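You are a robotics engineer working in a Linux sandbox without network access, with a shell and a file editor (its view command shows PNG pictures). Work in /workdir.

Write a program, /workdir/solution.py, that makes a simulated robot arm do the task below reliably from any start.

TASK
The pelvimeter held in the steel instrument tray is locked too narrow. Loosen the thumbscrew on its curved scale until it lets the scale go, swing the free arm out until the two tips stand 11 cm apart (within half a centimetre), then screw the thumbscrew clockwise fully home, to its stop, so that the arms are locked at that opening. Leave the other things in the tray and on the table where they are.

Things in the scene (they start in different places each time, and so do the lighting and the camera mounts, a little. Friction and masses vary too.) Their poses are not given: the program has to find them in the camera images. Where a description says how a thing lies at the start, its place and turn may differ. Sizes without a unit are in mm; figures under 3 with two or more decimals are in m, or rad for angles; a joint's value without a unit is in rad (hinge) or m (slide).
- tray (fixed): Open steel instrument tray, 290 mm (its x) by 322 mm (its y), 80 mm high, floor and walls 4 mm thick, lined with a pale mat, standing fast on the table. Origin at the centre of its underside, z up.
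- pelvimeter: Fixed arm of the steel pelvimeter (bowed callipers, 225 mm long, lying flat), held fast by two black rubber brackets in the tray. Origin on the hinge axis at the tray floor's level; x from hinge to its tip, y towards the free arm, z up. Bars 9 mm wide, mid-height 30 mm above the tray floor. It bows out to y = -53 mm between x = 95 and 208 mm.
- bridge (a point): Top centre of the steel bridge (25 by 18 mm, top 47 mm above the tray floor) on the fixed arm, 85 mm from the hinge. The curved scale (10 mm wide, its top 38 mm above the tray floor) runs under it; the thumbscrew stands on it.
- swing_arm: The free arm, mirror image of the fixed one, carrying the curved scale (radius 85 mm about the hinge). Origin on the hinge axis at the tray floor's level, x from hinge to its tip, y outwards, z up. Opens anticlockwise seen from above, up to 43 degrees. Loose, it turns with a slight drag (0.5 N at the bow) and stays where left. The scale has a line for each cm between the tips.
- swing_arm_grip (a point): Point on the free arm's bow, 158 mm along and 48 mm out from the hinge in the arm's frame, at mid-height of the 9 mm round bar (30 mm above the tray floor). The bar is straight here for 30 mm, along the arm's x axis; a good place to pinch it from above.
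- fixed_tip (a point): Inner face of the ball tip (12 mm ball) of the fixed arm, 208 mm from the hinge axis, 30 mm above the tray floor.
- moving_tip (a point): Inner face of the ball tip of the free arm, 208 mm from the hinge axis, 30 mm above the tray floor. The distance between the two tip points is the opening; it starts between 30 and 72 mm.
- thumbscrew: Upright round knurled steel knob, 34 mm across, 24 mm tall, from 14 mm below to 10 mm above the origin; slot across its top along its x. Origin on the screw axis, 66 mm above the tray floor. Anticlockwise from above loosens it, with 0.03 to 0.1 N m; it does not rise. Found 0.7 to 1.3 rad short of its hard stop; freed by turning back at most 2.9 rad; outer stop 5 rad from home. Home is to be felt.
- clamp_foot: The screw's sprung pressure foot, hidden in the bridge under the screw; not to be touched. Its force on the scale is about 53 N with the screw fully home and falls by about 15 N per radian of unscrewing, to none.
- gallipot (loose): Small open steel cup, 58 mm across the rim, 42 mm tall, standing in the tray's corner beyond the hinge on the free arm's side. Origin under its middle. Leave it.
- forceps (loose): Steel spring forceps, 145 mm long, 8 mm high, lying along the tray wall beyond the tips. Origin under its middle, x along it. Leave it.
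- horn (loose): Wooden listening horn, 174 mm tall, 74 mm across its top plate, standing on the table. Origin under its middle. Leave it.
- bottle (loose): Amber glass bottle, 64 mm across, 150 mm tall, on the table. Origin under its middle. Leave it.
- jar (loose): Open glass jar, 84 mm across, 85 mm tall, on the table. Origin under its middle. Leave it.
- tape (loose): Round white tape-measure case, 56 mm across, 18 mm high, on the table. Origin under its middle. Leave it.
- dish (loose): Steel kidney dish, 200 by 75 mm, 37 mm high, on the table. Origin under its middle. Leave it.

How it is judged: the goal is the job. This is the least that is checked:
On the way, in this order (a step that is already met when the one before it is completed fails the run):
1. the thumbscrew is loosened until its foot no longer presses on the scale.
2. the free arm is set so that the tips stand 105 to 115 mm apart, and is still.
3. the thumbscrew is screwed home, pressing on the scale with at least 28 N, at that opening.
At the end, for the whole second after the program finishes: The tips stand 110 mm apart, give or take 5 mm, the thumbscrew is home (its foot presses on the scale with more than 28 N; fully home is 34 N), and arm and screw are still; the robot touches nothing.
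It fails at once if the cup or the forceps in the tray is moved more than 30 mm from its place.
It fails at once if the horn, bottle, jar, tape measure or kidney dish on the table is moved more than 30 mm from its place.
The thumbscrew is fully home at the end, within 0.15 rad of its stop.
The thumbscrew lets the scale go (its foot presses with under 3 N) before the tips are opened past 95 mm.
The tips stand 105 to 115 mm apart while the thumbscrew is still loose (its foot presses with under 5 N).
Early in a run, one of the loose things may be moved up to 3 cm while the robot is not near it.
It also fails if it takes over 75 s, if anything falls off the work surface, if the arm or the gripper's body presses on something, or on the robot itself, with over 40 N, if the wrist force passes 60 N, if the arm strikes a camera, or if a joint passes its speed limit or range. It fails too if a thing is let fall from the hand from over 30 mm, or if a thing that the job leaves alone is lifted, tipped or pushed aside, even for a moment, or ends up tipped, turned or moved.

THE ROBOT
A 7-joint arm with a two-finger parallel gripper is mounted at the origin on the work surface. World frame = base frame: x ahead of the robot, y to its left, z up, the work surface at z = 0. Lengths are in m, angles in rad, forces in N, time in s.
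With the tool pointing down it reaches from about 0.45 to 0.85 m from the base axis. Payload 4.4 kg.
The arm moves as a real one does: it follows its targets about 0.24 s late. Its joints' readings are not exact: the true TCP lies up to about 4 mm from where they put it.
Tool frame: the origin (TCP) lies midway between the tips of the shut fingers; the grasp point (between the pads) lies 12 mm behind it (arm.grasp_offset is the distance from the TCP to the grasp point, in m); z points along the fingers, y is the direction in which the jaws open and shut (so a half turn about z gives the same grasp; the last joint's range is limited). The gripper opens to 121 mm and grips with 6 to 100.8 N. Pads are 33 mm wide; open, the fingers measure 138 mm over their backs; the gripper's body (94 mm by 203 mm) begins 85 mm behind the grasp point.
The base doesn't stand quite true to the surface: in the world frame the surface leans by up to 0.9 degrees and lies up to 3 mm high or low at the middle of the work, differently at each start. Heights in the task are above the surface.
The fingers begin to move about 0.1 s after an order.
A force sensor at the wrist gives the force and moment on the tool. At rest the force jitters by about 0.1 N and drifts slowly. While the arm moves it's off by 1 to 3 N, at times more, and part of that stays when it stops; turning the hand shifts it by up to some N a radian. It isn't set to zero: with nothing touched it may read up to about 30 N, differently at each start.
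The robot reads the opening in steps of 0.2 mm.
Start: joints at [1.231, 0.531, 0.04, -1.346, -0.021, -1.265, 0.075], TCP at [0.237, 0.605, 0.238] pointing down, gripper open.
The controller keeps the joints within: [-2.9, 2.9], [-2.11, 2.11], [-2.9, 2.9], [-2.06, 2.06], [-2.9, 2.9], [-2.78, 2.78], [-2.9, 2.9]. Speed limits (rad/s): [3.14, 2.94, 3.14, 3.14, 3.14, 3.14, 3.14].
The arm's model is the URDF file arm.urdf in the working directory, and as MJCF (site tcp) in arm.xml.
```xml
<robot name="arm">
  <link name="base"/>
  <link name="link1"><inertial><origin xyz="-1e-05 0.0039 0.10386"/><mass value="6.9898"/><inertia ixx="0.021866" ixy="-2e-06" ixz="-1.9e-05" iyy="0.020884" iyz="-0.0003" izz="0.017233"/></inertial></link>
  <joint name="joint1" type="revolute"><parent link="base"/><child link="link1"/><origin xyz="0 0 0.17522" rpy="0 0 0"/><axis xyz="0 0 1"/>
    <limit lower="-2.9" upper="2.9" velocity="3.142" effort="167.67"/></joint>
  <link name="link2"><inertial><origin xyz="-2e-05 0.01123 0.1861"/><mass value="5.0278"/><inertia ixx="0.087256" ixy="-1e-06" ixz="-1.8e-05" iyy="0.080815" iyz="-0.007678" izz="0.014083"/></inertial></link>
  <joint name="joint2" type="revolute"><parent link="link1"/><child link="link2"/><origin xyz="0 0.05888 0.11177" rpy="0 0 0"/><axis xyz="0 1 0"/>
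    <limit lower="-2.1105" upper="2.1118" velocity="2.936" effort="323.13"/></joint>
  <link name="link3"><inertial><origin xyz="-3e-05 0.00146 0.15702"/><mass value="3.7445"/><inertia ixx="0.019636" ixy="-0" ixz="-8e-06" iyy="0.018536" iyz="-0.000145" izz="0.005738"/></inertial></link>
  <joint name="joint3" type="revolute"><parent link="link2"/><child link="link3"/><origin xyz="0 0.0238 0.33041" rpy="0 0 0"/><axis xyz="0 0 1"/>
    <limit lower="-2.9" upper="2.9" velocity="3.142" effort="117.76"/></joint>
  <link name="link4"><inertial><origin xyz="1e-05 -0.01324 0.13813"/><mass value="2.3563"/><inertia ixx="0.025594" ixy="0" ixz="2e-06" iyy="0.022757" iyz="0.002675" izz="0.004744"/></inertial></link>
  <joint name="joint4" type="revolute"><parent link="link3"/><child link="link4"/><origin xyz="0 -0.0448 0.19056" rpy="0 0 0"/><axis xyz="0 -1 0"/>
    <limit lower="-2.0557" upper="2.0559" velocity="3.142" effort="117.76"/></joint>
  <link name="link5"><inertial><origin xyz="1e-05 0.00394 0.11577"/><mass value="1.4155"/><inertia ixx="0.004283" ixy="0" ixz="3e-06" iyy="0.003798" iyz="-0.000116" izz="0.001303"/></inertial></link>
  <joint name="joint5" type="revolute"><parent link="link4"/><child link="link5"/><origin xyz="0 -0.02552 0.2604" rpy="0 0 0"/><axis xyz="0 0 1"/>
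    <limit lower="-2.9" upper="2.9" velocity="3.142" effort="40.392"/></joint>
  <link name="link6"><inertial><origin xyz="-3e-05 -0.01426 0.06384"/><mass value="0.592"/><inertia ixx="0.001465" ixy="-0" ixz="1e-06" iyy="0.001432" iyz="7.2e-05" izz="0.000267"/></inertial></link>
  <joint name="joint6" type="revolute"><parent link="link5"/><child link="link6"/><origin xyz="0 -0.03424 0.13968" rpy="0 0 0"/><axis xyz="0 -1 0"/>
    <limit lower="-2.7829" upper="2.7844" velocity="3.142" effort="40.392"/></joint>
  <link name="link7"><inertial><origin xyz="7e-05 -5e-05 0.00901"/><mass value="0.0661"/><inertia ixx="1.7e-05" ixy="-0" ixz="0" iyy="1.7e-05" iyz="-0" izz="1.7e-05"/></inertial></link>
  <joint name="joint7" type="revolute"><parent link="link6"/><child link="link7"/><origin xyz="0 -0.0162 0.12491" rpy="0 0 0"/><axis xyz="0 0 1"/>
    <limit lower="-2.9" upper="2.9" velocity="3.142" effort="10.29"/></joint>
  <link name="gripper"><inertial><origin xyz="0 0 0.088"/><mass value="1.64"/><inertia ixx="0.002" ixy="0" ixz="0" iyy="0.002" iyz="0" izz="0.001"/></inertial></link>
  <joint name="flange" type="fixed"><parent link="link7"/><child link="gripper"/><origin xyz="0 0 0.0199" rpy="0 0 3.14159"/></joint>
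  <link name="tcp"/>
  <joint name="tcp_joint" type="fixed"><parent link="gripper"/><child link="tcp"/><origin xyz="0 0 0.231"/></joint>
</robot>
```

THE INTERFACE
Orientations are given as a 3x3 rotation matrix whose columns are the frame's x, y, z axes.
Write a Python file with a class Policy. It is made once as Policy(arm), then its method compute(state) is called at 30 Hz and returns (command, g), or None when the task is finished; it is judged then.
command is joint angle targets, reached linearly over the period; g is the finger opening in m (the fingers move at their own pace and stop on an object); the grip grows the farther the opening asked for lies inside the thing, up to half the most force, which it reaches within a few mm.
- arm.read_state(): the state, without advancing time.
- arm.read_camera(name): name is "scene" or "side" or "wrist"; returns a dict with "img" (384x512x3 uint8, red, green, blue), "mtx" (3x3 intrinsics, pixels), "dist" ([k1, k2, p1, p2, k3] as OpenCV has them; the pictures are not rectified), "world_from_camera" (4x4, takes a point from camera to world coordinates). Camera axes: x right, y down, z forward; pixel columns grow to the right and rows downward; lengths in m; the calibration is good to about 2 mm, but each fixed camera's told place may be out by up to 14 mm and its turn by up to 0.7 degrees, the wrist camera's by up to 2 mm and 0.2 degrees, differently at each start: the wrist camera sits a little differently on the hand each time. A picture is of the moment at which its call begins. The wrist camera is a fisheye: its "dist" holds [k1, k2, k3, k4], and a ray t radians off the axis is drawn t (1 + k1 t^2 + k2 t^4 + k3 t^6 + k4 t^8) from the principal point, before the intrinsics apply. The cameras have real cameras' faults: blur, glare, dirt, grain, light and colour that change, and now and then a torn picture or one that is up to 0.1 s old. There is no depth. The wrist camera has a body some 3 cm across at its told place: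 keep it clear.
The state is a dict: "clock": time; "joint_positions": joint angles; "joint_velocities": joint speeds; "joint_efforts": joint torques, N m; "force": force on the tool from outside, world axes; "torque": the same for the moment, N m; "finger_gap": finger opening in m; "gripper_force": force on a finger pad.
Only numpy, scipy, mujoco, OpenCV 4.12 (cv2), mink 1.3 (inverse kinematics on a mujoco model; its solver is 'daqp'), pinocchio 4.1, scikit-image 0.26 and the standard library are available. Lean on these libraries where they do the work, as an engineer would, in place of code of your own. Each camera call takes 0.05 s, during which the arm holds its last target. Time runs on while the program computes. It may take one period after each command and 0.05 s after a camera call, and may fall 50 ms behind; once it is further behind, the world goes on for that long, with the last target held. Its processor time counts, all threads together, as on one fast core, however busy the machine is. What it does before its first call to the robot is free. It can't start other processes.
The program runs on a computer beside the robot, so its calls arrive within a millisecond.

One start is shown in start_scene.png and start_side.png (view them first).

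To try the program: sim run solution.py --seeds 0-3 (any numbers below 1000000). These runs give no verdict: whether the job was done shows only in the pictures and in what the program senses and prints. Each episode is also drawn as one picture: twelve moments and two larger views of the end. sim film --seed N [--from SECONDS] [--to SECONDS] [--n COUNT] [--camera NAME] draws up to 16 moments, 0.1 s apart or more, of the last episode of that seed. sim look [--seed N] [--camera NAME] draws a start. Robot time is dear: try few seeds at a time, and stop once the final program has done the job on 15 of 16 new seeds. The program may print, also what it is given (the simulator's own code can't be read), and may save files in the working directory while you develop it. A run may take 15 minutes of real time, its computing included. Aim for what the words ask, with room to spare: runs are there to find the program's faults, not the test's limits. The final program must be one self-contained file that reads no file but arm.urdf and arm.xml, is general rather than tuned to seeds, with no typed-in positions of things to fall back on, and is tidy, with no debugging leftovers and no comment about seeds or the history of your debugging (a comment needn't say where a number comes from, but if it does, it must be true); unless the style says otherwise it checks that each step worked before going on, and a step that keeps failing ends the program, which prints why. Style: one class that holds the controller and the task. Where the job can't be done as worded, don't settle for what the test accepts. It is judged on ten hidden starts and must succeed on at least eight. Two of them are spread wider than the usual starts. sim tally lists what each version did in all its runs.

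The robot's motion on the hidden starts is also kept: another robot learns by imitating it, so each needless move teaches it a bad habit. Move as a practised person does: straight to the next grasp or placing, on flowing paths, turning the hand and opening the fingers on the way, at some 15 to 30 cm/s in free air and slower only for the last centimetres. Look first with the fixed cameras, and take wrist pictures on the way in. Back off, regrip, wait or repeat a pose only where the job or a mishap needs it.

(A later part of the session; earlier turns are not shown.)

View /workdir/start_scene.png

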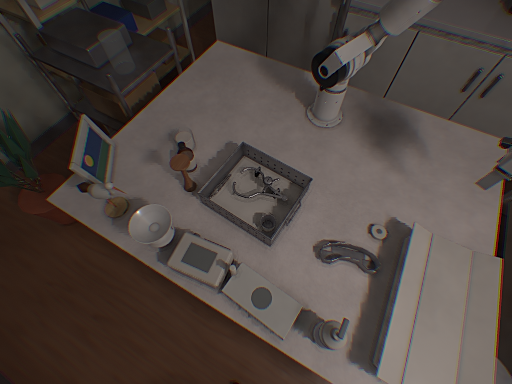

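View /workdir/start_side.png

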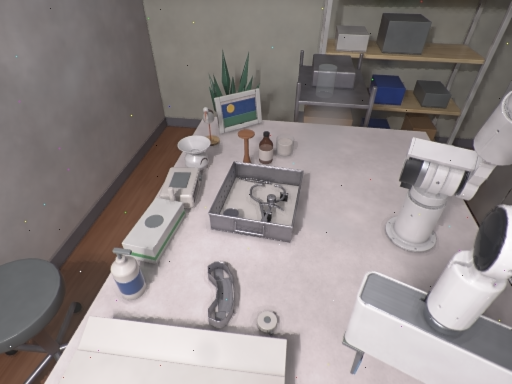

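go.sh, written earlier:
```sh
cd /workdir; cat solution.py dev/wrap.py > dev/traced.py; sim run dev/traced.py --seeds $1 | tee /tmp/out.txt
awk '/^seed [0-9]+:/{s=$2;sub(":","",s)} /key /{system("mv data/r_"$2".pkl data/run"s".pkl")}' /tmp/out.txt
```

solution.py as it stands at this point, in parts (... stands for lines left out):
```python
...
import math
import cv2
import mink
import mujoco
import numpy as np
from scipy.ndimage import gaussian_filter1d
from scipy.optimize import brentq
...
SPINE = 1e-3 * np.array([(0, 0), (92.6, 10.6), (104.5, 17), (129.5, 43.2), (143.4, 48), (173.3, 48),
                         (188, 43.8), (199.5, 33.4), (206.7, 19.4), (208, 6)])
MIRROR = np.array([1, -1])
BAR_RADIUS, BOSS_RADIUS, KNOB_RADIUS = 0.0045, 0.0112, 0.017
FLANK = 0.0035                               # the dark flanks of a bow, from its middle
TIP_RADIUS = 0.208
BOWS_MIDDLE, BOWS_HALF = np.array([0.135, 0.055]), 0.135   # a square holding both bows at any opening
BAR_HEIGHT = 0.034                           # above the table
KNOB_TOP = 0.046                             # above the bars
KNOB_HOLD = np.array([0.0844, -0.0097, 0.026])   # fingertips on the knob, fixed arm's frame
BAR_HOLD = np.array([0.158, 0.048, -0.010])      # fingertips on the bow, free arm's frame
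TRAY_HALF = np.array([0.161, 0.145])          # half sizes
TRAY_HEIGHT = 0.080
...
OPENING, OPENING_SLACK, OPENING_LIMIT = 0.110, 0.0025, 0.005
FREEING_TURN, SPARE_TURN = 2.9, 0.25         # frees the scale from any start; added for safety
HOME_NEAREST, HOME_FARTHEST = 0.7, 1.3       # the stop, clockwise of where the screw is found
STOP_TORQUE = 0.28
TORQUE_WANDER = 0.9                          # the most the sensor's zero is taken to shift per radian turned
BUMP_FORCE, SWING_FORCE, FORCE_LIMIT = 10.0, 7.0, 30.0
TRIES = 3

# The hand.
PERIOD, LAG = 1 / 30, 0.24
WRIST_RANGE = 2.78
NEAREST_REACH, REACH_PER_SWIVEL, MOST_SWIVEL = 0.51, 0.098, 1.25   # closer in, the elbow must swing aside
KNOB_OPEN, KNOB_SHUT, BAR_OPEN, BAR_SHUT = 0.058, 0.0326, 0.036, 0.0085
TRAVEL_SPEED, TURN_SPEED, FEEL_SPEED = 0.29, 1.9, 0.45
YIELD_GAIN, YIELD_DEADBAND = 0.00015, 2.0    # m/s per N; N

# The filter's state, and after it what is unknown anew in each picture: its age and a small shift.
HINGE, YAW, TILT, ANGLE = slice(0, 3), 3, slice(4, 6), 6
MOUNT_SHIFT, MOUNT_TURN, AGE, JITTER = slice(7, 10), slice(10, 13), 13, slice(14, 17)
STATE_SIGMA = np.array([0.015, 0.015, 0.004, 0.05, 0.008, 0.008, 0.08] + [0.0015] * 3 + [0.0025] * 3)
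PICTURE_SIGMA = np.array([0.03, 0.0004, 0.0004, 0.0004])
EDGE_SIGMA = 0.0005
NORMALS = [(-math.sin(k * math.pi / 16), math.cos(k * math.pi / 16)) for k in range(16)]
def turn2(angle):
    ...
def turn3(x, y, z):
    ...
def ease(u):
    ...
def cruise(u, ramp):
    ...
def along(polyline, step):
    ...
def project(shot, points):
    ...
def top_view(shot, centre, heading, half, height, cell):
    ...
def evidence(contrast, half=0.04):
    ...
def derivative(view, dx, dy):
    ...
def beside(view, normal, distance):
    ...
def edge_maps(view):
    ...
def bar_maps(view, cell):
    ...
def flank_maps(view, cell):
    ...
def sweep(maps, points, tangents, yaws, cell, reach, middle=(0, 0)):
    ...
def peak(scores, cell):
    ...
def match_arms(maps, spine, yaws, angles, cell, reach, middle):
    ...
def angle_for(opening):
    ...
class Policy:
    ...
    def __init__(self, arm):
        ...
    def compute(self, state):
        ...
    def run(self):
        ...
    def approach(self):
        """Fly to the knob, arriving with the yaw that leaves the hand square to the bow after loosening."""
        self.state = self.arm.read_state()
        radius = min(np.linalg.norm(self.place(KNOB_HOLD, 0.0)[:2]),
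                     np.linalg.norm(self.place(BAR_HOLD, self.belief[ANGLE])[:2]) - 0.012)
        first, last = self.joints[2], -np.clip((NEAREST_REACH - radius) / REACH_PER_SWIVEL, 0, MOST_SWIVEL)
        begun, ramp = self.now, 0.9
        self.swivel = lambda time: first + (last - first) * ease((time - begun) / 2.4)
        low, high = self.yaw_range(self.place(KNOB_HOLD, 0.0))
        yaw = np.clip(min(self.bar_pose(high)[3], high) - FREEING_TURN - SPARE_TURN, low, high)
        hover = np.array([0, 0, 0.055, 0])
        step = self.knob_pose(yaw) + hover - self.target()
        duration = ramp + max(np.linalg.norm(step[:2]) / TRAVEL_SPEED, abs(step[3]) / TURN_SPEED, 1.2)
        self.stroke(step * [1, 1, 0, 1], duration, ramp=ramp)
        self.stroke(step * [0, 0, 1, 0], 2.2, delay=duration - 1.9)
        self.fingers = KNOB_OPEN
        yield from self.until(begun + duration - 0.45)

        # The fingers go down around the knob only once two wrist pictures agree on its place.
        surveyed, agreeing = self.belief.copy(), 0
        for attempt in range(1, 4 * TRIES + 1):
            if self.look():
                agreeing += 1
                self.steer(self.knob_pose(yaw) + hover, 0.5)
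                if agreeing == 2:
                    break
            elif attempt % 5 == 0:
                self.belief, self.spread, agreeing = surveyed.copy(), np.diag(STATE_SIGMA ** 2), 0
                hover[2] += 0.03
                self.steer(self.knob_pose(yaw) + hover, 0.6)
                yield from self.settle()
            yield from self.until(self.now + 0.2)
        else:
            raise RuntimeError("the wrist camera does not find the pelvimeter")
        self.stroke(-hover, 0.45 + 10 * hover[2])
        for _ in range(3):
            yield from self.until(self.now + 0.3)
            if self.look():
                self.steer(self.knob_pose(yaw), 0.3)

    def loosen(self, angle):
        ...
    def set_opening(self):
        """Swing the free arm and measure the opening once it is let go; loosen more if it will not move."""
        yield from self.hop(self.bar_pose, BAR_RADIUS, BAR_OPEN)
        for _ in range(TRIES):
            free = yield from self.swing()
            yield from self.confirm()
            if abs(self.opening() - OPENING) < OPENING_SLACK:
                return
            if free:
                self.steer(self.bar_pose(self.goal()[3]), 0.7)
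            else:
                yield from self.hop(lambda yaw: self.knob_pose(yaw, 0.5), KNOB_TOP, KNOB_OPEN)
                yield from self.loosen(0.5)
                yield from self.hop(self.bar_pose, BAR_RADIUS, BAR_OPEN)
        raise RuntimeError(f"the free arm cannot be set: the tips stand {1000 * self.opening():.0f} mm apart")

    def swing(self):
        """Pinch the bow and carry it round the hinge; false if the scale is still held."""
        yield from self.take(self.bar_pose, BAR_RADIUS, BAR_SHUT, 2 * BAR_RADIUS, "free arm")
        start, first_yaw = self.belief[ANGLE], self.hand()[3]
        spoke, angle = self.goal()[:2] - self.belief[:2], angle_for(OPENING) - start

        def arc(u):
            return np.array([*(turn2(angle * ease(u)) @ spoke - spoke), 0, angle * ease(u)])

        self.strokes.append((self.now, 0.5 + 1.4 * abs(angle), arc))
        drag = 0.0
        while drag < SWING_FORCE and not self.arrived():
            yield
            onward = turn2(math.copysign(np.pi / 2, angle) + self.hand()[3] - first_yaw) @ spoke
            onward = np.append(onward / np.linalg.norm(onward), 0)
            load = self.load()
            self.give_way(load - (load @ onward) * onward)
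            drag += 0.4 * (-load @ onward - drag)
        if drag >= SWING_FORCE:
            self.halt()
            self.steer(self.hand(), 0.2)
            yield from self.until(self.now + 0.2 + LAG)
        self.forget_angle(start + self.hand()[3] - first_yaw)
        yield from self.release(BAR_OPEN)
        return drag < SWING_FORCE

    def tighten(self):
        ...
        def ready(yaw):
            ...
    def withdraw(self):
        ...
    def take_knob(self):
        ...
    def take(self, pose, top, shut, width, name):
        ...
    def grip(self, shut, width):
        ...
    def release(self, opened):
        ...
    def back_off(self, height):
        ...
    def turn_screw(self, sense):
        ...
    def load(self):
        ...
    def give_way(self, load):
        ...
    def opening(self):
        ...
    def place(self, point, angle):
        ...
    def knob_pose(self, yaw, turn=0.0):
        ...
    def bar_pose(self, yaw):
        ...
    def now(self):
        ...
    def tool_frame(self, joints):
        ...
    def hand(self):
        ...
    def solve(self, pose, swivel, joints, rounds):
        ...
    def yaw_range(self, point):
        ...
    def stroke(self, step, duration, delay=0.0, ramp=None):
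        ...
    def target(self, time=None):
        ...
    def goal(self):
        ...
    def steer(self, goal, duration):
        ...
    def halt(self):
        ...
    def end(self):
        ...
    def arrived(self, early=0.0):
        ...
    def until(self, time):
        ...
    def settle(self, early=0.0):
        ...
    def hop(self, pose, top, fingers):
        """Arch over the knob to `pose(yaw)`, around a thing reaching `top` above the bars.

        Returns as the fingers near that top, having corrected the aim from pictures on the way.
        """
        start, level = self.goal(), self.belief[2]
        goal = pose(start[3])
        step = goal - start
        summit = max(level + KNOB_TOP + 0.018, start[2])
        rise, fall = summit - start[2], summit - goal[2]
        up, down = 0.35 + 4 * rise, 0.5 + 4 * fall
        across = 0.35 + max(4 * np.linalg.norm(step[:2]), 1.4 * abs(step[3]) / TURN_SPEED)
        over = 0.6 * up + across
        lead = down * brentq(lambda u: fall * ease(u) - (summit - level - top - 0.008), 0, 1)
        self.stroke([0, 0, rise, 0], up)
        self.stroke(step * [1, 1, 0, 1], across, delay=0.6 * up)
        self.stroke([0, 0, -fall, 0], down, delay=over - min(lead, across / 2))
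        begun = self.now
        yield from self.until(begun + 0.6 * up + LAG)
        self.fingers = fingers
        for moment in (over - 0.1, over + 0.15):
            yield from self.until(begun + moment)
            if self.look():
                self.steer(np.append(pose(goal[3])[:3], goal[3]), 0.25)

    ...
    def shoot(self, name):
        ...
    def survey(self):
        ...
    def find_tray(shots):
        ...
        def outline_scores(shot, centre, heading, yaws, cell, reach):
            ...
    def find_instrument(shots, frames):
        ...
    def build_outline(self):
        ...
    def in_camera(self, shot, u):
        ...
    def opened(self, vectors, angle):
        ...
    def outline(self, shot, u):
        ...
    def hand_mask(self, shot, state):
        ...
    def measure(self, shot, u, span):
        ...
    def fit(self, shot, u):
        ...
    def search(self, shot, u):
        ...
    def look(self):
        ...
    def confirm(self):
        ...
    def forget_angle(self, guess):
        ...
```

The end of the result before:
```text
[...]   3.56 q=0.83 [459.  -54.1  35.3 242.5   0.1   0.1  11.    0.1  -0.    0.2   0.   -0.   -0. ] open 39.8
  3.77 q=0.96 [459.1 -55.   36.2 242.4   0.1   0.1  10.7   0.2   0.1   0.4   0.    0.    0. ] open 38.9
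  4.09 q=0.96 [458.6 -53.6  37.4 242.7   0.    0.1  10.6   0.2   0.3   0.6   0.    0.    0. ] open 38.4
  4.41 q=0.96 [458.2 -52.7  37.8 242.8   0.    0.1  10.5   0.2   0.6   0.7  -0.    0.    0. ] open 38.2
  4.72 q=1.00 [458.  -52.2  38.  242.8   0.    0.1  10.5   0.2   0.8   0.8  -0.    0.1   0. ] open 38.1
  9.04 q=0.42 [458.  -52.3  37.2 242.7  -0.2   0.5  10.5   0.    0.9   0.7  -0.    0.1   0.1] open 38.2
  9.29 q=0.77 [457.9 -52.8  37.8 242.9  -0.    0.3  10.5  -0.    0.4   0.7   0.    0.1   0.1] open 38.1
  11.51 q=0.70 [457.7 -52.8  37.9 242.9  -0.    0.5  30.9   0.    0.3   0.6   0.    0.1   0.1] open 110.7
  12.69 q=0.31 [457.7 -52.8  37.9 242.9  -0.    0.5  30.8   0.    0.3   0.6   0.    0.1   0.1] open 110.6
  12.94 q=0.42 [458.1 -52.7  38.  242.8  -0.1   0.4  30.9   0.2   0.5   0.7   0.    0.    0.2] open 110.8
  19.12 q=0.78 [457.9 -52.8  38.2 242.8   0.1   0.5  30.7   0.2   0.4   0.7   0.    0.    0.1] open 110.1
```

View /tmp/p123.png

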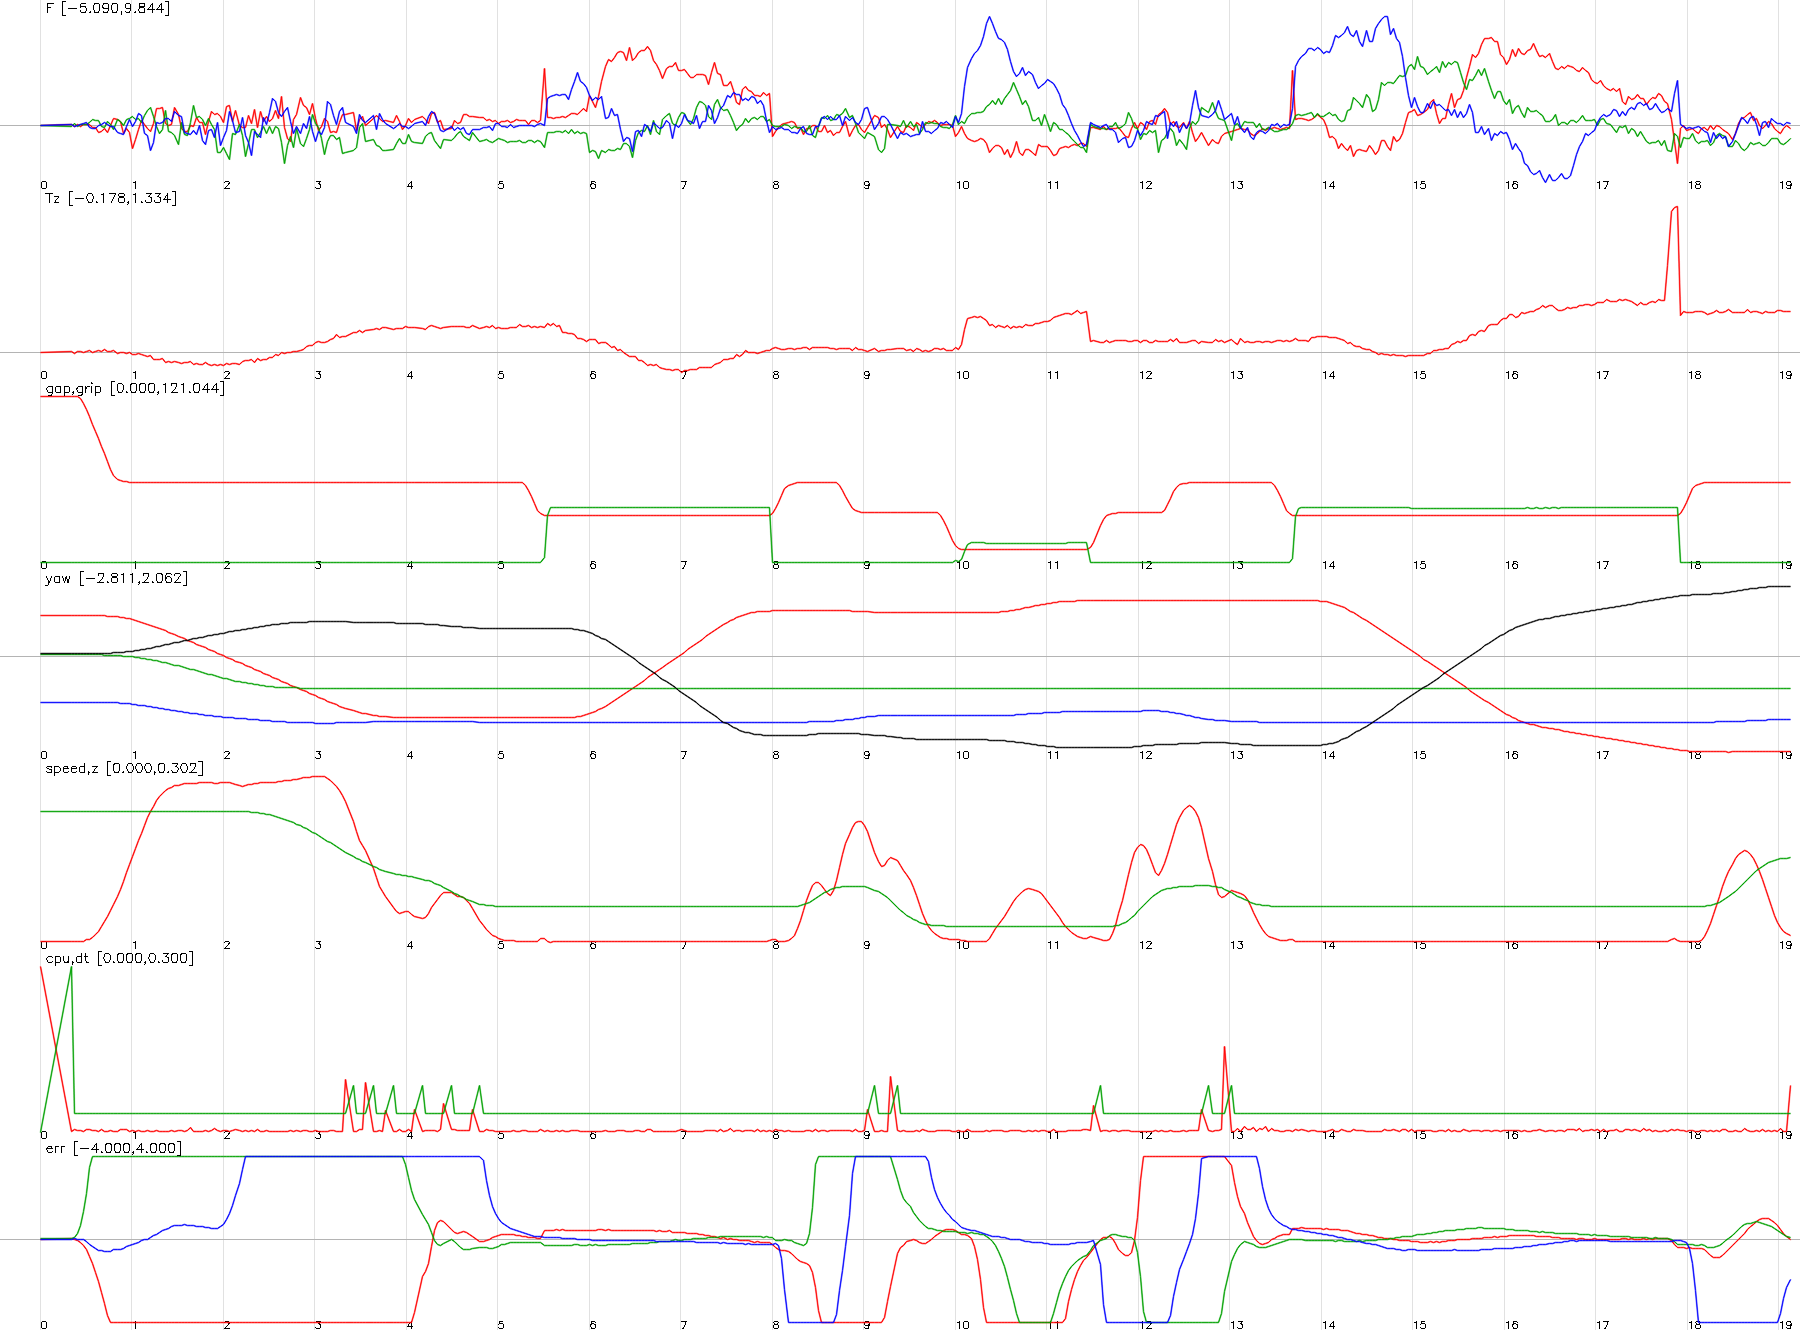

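```bash
cd /workdir; python - <<'E'
s=open('solution.py').read()
s=s.replace('''        """Fly to the knob, arriving with the yaw that leaves the hand square to the bow after loosening."""''',
'''        """Fly to the knob with the camera facing the bows; half a turn later the hand is square to the free one."""''')
s=s.replace('''        low, high = self.yaw_range(self.place(KNOB_HOLD, 0.0))
        yaw = np.clip(min(self.bar_pose(high)[3], high) - FREEING_TURN - SPARE_TURN, low, high)
''','''        facing = (self.belief[YAW] + self.belief[ANGLE] + np.pi) % (2 * np.pi) - np.pi
        if self.bar_pose(facing + np.pi)[3] < facing + np.pi / 2:        # no room for that: turn as little as may be
            facing -= 0.8
        low, high = self.yaw_range(self.place(KNOB_HOLD, 0.0))
        yaw = np.clip(facing, low, high - FREEING_TURN - SPARE_TURN)
''')
s=s.replace("        yield from self.hop(self.bar_pose, BAR_RADIUS, BAR_OPEN)\n","        yield from self.go_to_bar()\n")
s=s.replace('''    def swing(self):''','''    def go_to_bar(self):
        yield from self.hop(self.bar_pose, BAR_RADIUS, BAR_OPEN)
        if self.look():
            self.steer(self.bar_pose(self.goal()[3]), 0.25)

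    def swing(self):''')
s=s.replace('''        for moment in (over - 0.1, over + 0.15):
            yield from self.until(begun + moment)
            if self.look():
                self.steer(np.append(pose(goal[3])[:3], goal[3]), 0.25)
''','''        yield from self.until(begun + over + 0.15)
''')
s=s.replace('''`top` above the bars.

        Returns as the fingers near that top, having corrected the aim from pictures on the way.
        """''','''`top` above the bars.

        Returns while the fingers are still coming down towards that top.
        """''')
s=s.replace("WRIST_RANGE = 2.78","WRIST_RANGE = 2.8")
open('solution.py','w').write(s)
E
bash dev/go.sh 116;bash dev/go.sh 2;bash dev/go.sh 119;bash dev/go.sh 100; python dev/rep.py 116 2 119 100
```

```text
seed 116: ran (21.55 s)
  peaks (forces smoothed over 0.04 s; joint_speed as a share of its limit): {'wrist_N': 15.22, 'joint_speed': 0.64}
  printed:
    Done: the screw is home and the tips stand 112.3 mm apart when last seen, before locking
    key 1.130
seed 116 drawn, picture: /workdir/pics/film_35_116.png
1 run
seed 2: ran (19.85 s)
  peaks (forces smoothed over 0.04 s; joint_speed as a share of its limit): {'wrist_N': 11.82, 'joint_speed': 0.61}
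  printed:
    Done: the screw is home and the tips stand 109.1 mm apart
    key -0.241
seed 2 drawn, picture: /workdir/pics/film_36_2.png
1 run
seed 119: ran (18.32 s)
  peaks (forces smoothed over 0.04 s; joint_speed as a share of its limit): {'wrist_N': 10.8, 'joint_speed': 0.6}
  printed:
    Done: the screw is home and the tips stand 108.8 mm apart
    key -2.868
seed 119 drawn, picture: /workdir/pics/film_37_119.png
1 run
seed 100: ran (19.22 s, 0.27 s of it while the program computed)
  peaks (forces smoothed over 0.04 s; joint_speed as a share of its limit): {'wrist_N': 9.89, 'joint_speed': 0.61}
  printed:
    Done: the screw is home and the tips stand 108.8 mm apart
    key 7.490
seed 100 drawn, picture: /workdir/pics/film_38_100.png
1 run
0.00 approach/until u=0.00 | 3.78 loosen/take_knob/take/settle u=0.00 | 4.23 loosen/take_knob/take/grip u=0.00 | 4.60 loosen/turn_screw u=0.00 | 6.93 loosen/release u=3.12 | 7.10 set_opening/go_to_bar/hop/until u=3.12 | 9.67 set_opening/swing/take/settle u=3.12 | 10.08 set_opening/swing/take/grip u=3.12 | 10.48 set_opening/swing u=3.12 | 11.65 set_opening/swing/release u=3.12 | 11.82 tighten/hop/until u=3.12 | 14.17 tighten/take_knob/take/settle u=3.12 | 14.57 tighten/take_knob/take/grip u=3.12 | 14.93 tighten/turn_screw u=3.12 | 18.77 tighten/release u=-1.11 | 18.93 withdraw/settle u=-1.11 | 20.10  u=-1.11 | 
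  2.40 q=0.44 [385.4 186.6  38.5 299.4  -0.    0.2  14.2   0.1  -0.1   0.6   0.   -0.   -0. ] open 51.6
  2.62 q=0.61 [382.2 189.   36.6 300.7  -0.4  -0.2  14.5   0.1  -0.1   0.3  -0.    0.    0. ] open 52.4
  2.83 q=0.94 [381.  190.1  36.9 301.   -0.5  -0.3  14.3   0.2   0.3   0.5  -0.1   0.    0. ] open 51.9
  3.15 q=0.97 [380.6 190.5  36.6 301.   -0.6  -0.5  14.3   0.2   0.5   0.5  -0.1   0.1   0. ] open 51.6
  3.47 q=0.97 [380.3 190.8  36.6 301.   -0.6  -0.6  14.2   0.2   0.7   0.5  -0.1   0.1   0. ] open 51.5
  3.78 q=1.00 [380.3 191.   36.7 301.   -0.5  -0.6  14.2   0.1   0.8   0.6  -0.1   0.1   0. ] open 51.4
  9.67 q=0.87 [382.9 191.4  36.2 300.9  -0.8  -0.5  14.3  -1.7   1.1   0.6  -0.1   0.    0.1] open 51.8
  11.82 q=0.83 [382.8 192.2  36.  300.8  -0.8  -0.5  31.3  -1.8   1.7   0.7  -0.1   0.1   0.1] open 112.3
  20.10 q=0.08 [382.2 192.7  36.4 300.6  -0.6  -0.5  32.8  -0.8   2.2   0.9  -0.2   0.    0.2] open 117.4
  20.15 q=0.17 [382.2 192.9  36.7 300.6  -0.6  -0.5  32.6  -1.    2.3   0.9  -0.2   0.    0.2] open 116.8
  20.20 q=0.08 [382.  192.7  36.4 300.6  -0.7  -0.5  31.1  -0.7   2.3   0.9  -0.2   0.    0.2] open 111.6
0.00 approach/until u=0.00 | 4.32 loosen/take_knob/take/settle u=0.00 | 4.77 loosen/take_knob/take/grip u=0.00 | 5.10 loosen/turn_screw u=0.00 | 7.43 loosen/release u=3.12 | 7.60 set_opening/go_to_bar/hop/until u=3.12 | 8.87 set_opening/swing/take/settle u=3.12 | 9.28 set_opening/swing/take/grip u=3.12 | 9.65 set_opening/swing u=3.12 | 10.78 set_opening/swing/release u=3.12 | 10.95 tighten/hop/until u=3.12 | 12.40 tighten/take_knob/take/settle u=3.12 | 12.80 tighten/take_knob/take/grip u=3.12 | 13.17 tighten/turn_screw u=3.12 | 17.17 tighten/release u=-1.19 | 17.33 withdraw/settle u=-1.19 | 18.50  u=-1.19 | 
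  2.93 q=0.39 [580.2  21.8  31.5 230.7  -0.1  -0.1  15.6  -0.    0.2  -0.3  -0.    0.    0. ] open 56.4
  3.15 q=0.72 [584.   20.1  35.4 228.8  -0.2  -0.   15.2   0.    0.1   0.2  -0.    0.    0. ] open 55.1
  3.37 q=0.83 [582.9  21.3  35.5 229.1  -0.4  -0.1  15.1   0.3   0.3   0.3  -0.    0.    0. ] open 54.8
  3.68 q=0.85 [582.8  21.6  35.3 229.1  -0.5  -0.1  15.1   0.4   0.4   0.3  -0.1   0.1   0. ] open 54.7
  4.00 q=0.84 [582.6  21.2  35.3 229.   -0.4  -0.1  15.1   0.6   0.5   0.3  -0.    0.1   0. ] open 54.6
  4.32 q=0.90 [582.5  21.2  35.  229.   -0.5  -0.1  15.1   0.6   0.6   0.3  -0.    0.1   0.1] open 54.7
  8.87 q=0.93 [583.5  18.8  35.2 228.9  -0.3  -0.2  15.2  -0.9  -0.7   0.    0.    0.    0.1] open 55.0
  10.95 q=0.79 [583.4  18.7  35.4 228.8  -0.2  -0.5  30.6  -0.6  -0.9  -0.   -0.   -0.    0.1] open 109.6
  18.50 q=0.89 [583.4  18.7  35.3 228.8  -0.2  -0.5  30.4  -0.6  -0.9  -0.   -0.   -0.    0.1] open 109.1
0.00 approach/until u=0.00 | 3.62 loosen/take_knob/take/settle u=0.00 | 4.07 loosen/take_knob/take/grip u=0.00 | 4.43 loosen/turn_screw u=0.00 | 6.77 loosen/release u=3.12 | 6.93 set_opening/go_to_bar/hop/until u=3.12 | 8.20 set_opening/swing/take/settle u=3.12 | 8.62 set_opening/swing/take/grip u=3.12 | 9.02 set_opening/swing u=3.12 | 10.12 set_opening/swing/release u=3.12 | 10.28 tighten/hop/until u=3.12 | 11.73 tighten/take_knob/take/settle u=3.12 | 12.13 tighten/take_knob/take/grip u=3.12 | 12.50 tighten/turn_screw u=3.12 | 15.63 tighten/release u=-0.80 | 15.80 withdraw/settle u=-0.80 | 16.97  u=-0.80 | 
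  2.23 q=0.23 [430.  235.4  38.4 288.4  -0.   -0.3  13.5  -0.1  -0.1   0.6  -0.    0.    0. ] open 49.0
  2.45 q=0.87 [428.3 234.8  38.2 288.7  -0.2  -0.4  16.2  -0.1  -0.    0.6  -0.    0.    0. ] open 58.6
  2.67 q=1.00 [426.9 236.1  38.5 289.1  -0.2  -0.5  16.3  -0.    0.1   0.7  -0.    0.    0. ] open 58.9
  2.98 q=0.88 [426.6 236.4  38.4 289.1  -0.2  -0.5  16.4  -0.1   0.3   0.7  -0.1   0.    0. ] open 59.2
  3.30 q=0.88 [426.6 236.5  38.2 289.   -0.1  -0.5  16.4  -0.2   0.4   0.7  -0.1   0.    0. ] open 59.5
  3.62 q=1.00 [426.6 236.6  38.1 289.   -0.1  -0.6  16.5  -0.3   0.3   0.7  -0.1   0.1   0. ] open 59.6
  8.20 q=0.79 [428.6 235.3  38.  289.   -0.1  -0.5  16.6  -1.2  -1.2   0.3   0.    0.    0.1] open 59.9
  10.28 q=0.85 [428.7 235.2  38.  288.9   0.1  -0.4  30.4  -0.8  -1.4   0.2  -0.   -0.    0.1] open 108.9
  16.97 q=0.81 [428.8 235.2  38.2 288.8   0.2  -0.3  30.3  -0.8  -1.3   0.3   0.   -0.1   0.1] open 108.8
0.00 approach/until u=0.00 | 3.85 loosen/take_knob/take/settle u=0.00 | 4.30 loosen/take_knob/take/grip u=0.00 | 4.67 loosen/turn_screw u=0.00 | 7.00 loosen/release u=3.12 | 7.17 set_opening/go_to_bar/hop/until u=3.12 | 8.47 set_opening/swing/take/settle u=3.12 | 8.88 set_opening/swing/take/grip u=3.12 | 9.28 set_opening/swing u=3.12 | 10.32 set_opening/swing/release u=3.12 | 10.48 tighten/hop/until u=3.12 | 11.93 tighten/take_knob/take/settle u=3.12 | 12.33 tighten/take_knob/take/grip u=3.12 | 12.70 tighten/turn_screw u=3.12 | 16.53 tighten/release u=-1.11 | 16.70 withdraw/settle u=-1.11 | 17.87  u=-1.11 | 
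  2.47 q=0.23 [440.1 239.6  41.9 268.9  -0.3  -0.2  17.8   0.   -0.1   1.1  -0.   -0.   -0. ] open 64.2
  2.68 q=0.74 [435.2 239.7  36.4 270.   -0.3  -0.2  19.2   0.    0.    0.3  -0.    0.   -0. ] open 69.3
  2.90 q=0.85 [435.6 239.3  36.  269.8  -0.3  -0.2  19.2  -0.1   0.2   0.3  -0.1   0.    0. ] open 69.4
  3.22 q=0.97 [435.1 239.7  36.1 269.9  -0.3  -0.2  19.3  -0.1   0.4   0.4  -0.1   0.    0. ] open 69.6
  3.53 q=1.00 [434.9 240.5  36.2 269.9  -0.4  -0.1  19.3  -0.3   0.6   0.5  -0.1   0.    0. ] open 69.6
  3.85 q=1.00 [434.8 240.8  36.2 269.9  -0.4  -0.1  19.3  -0.4   0.7   0.5  -0.1   0.    0. ] open 69.6
  8.47 q=0.87 [435.2 239.3  36.5 269.9  -0.2  -0.1  19.3  -0.3  -0.7   0.2  -0.1   0.    0.1] open 69.8
  10.48 q=0.85 [435.2 239.2  36.8 269.9  -0.1   0.   30.5  -0.2  -0.8   0.2  -0.1   0.    0.1] open 109.2
  17.87 q=0.93 [435.3 239.4  36.9 269.9  -0.1   0.1  30.3  -0.   -0.8   0.2  -0.1  -0.    0.1] open 108.8
```

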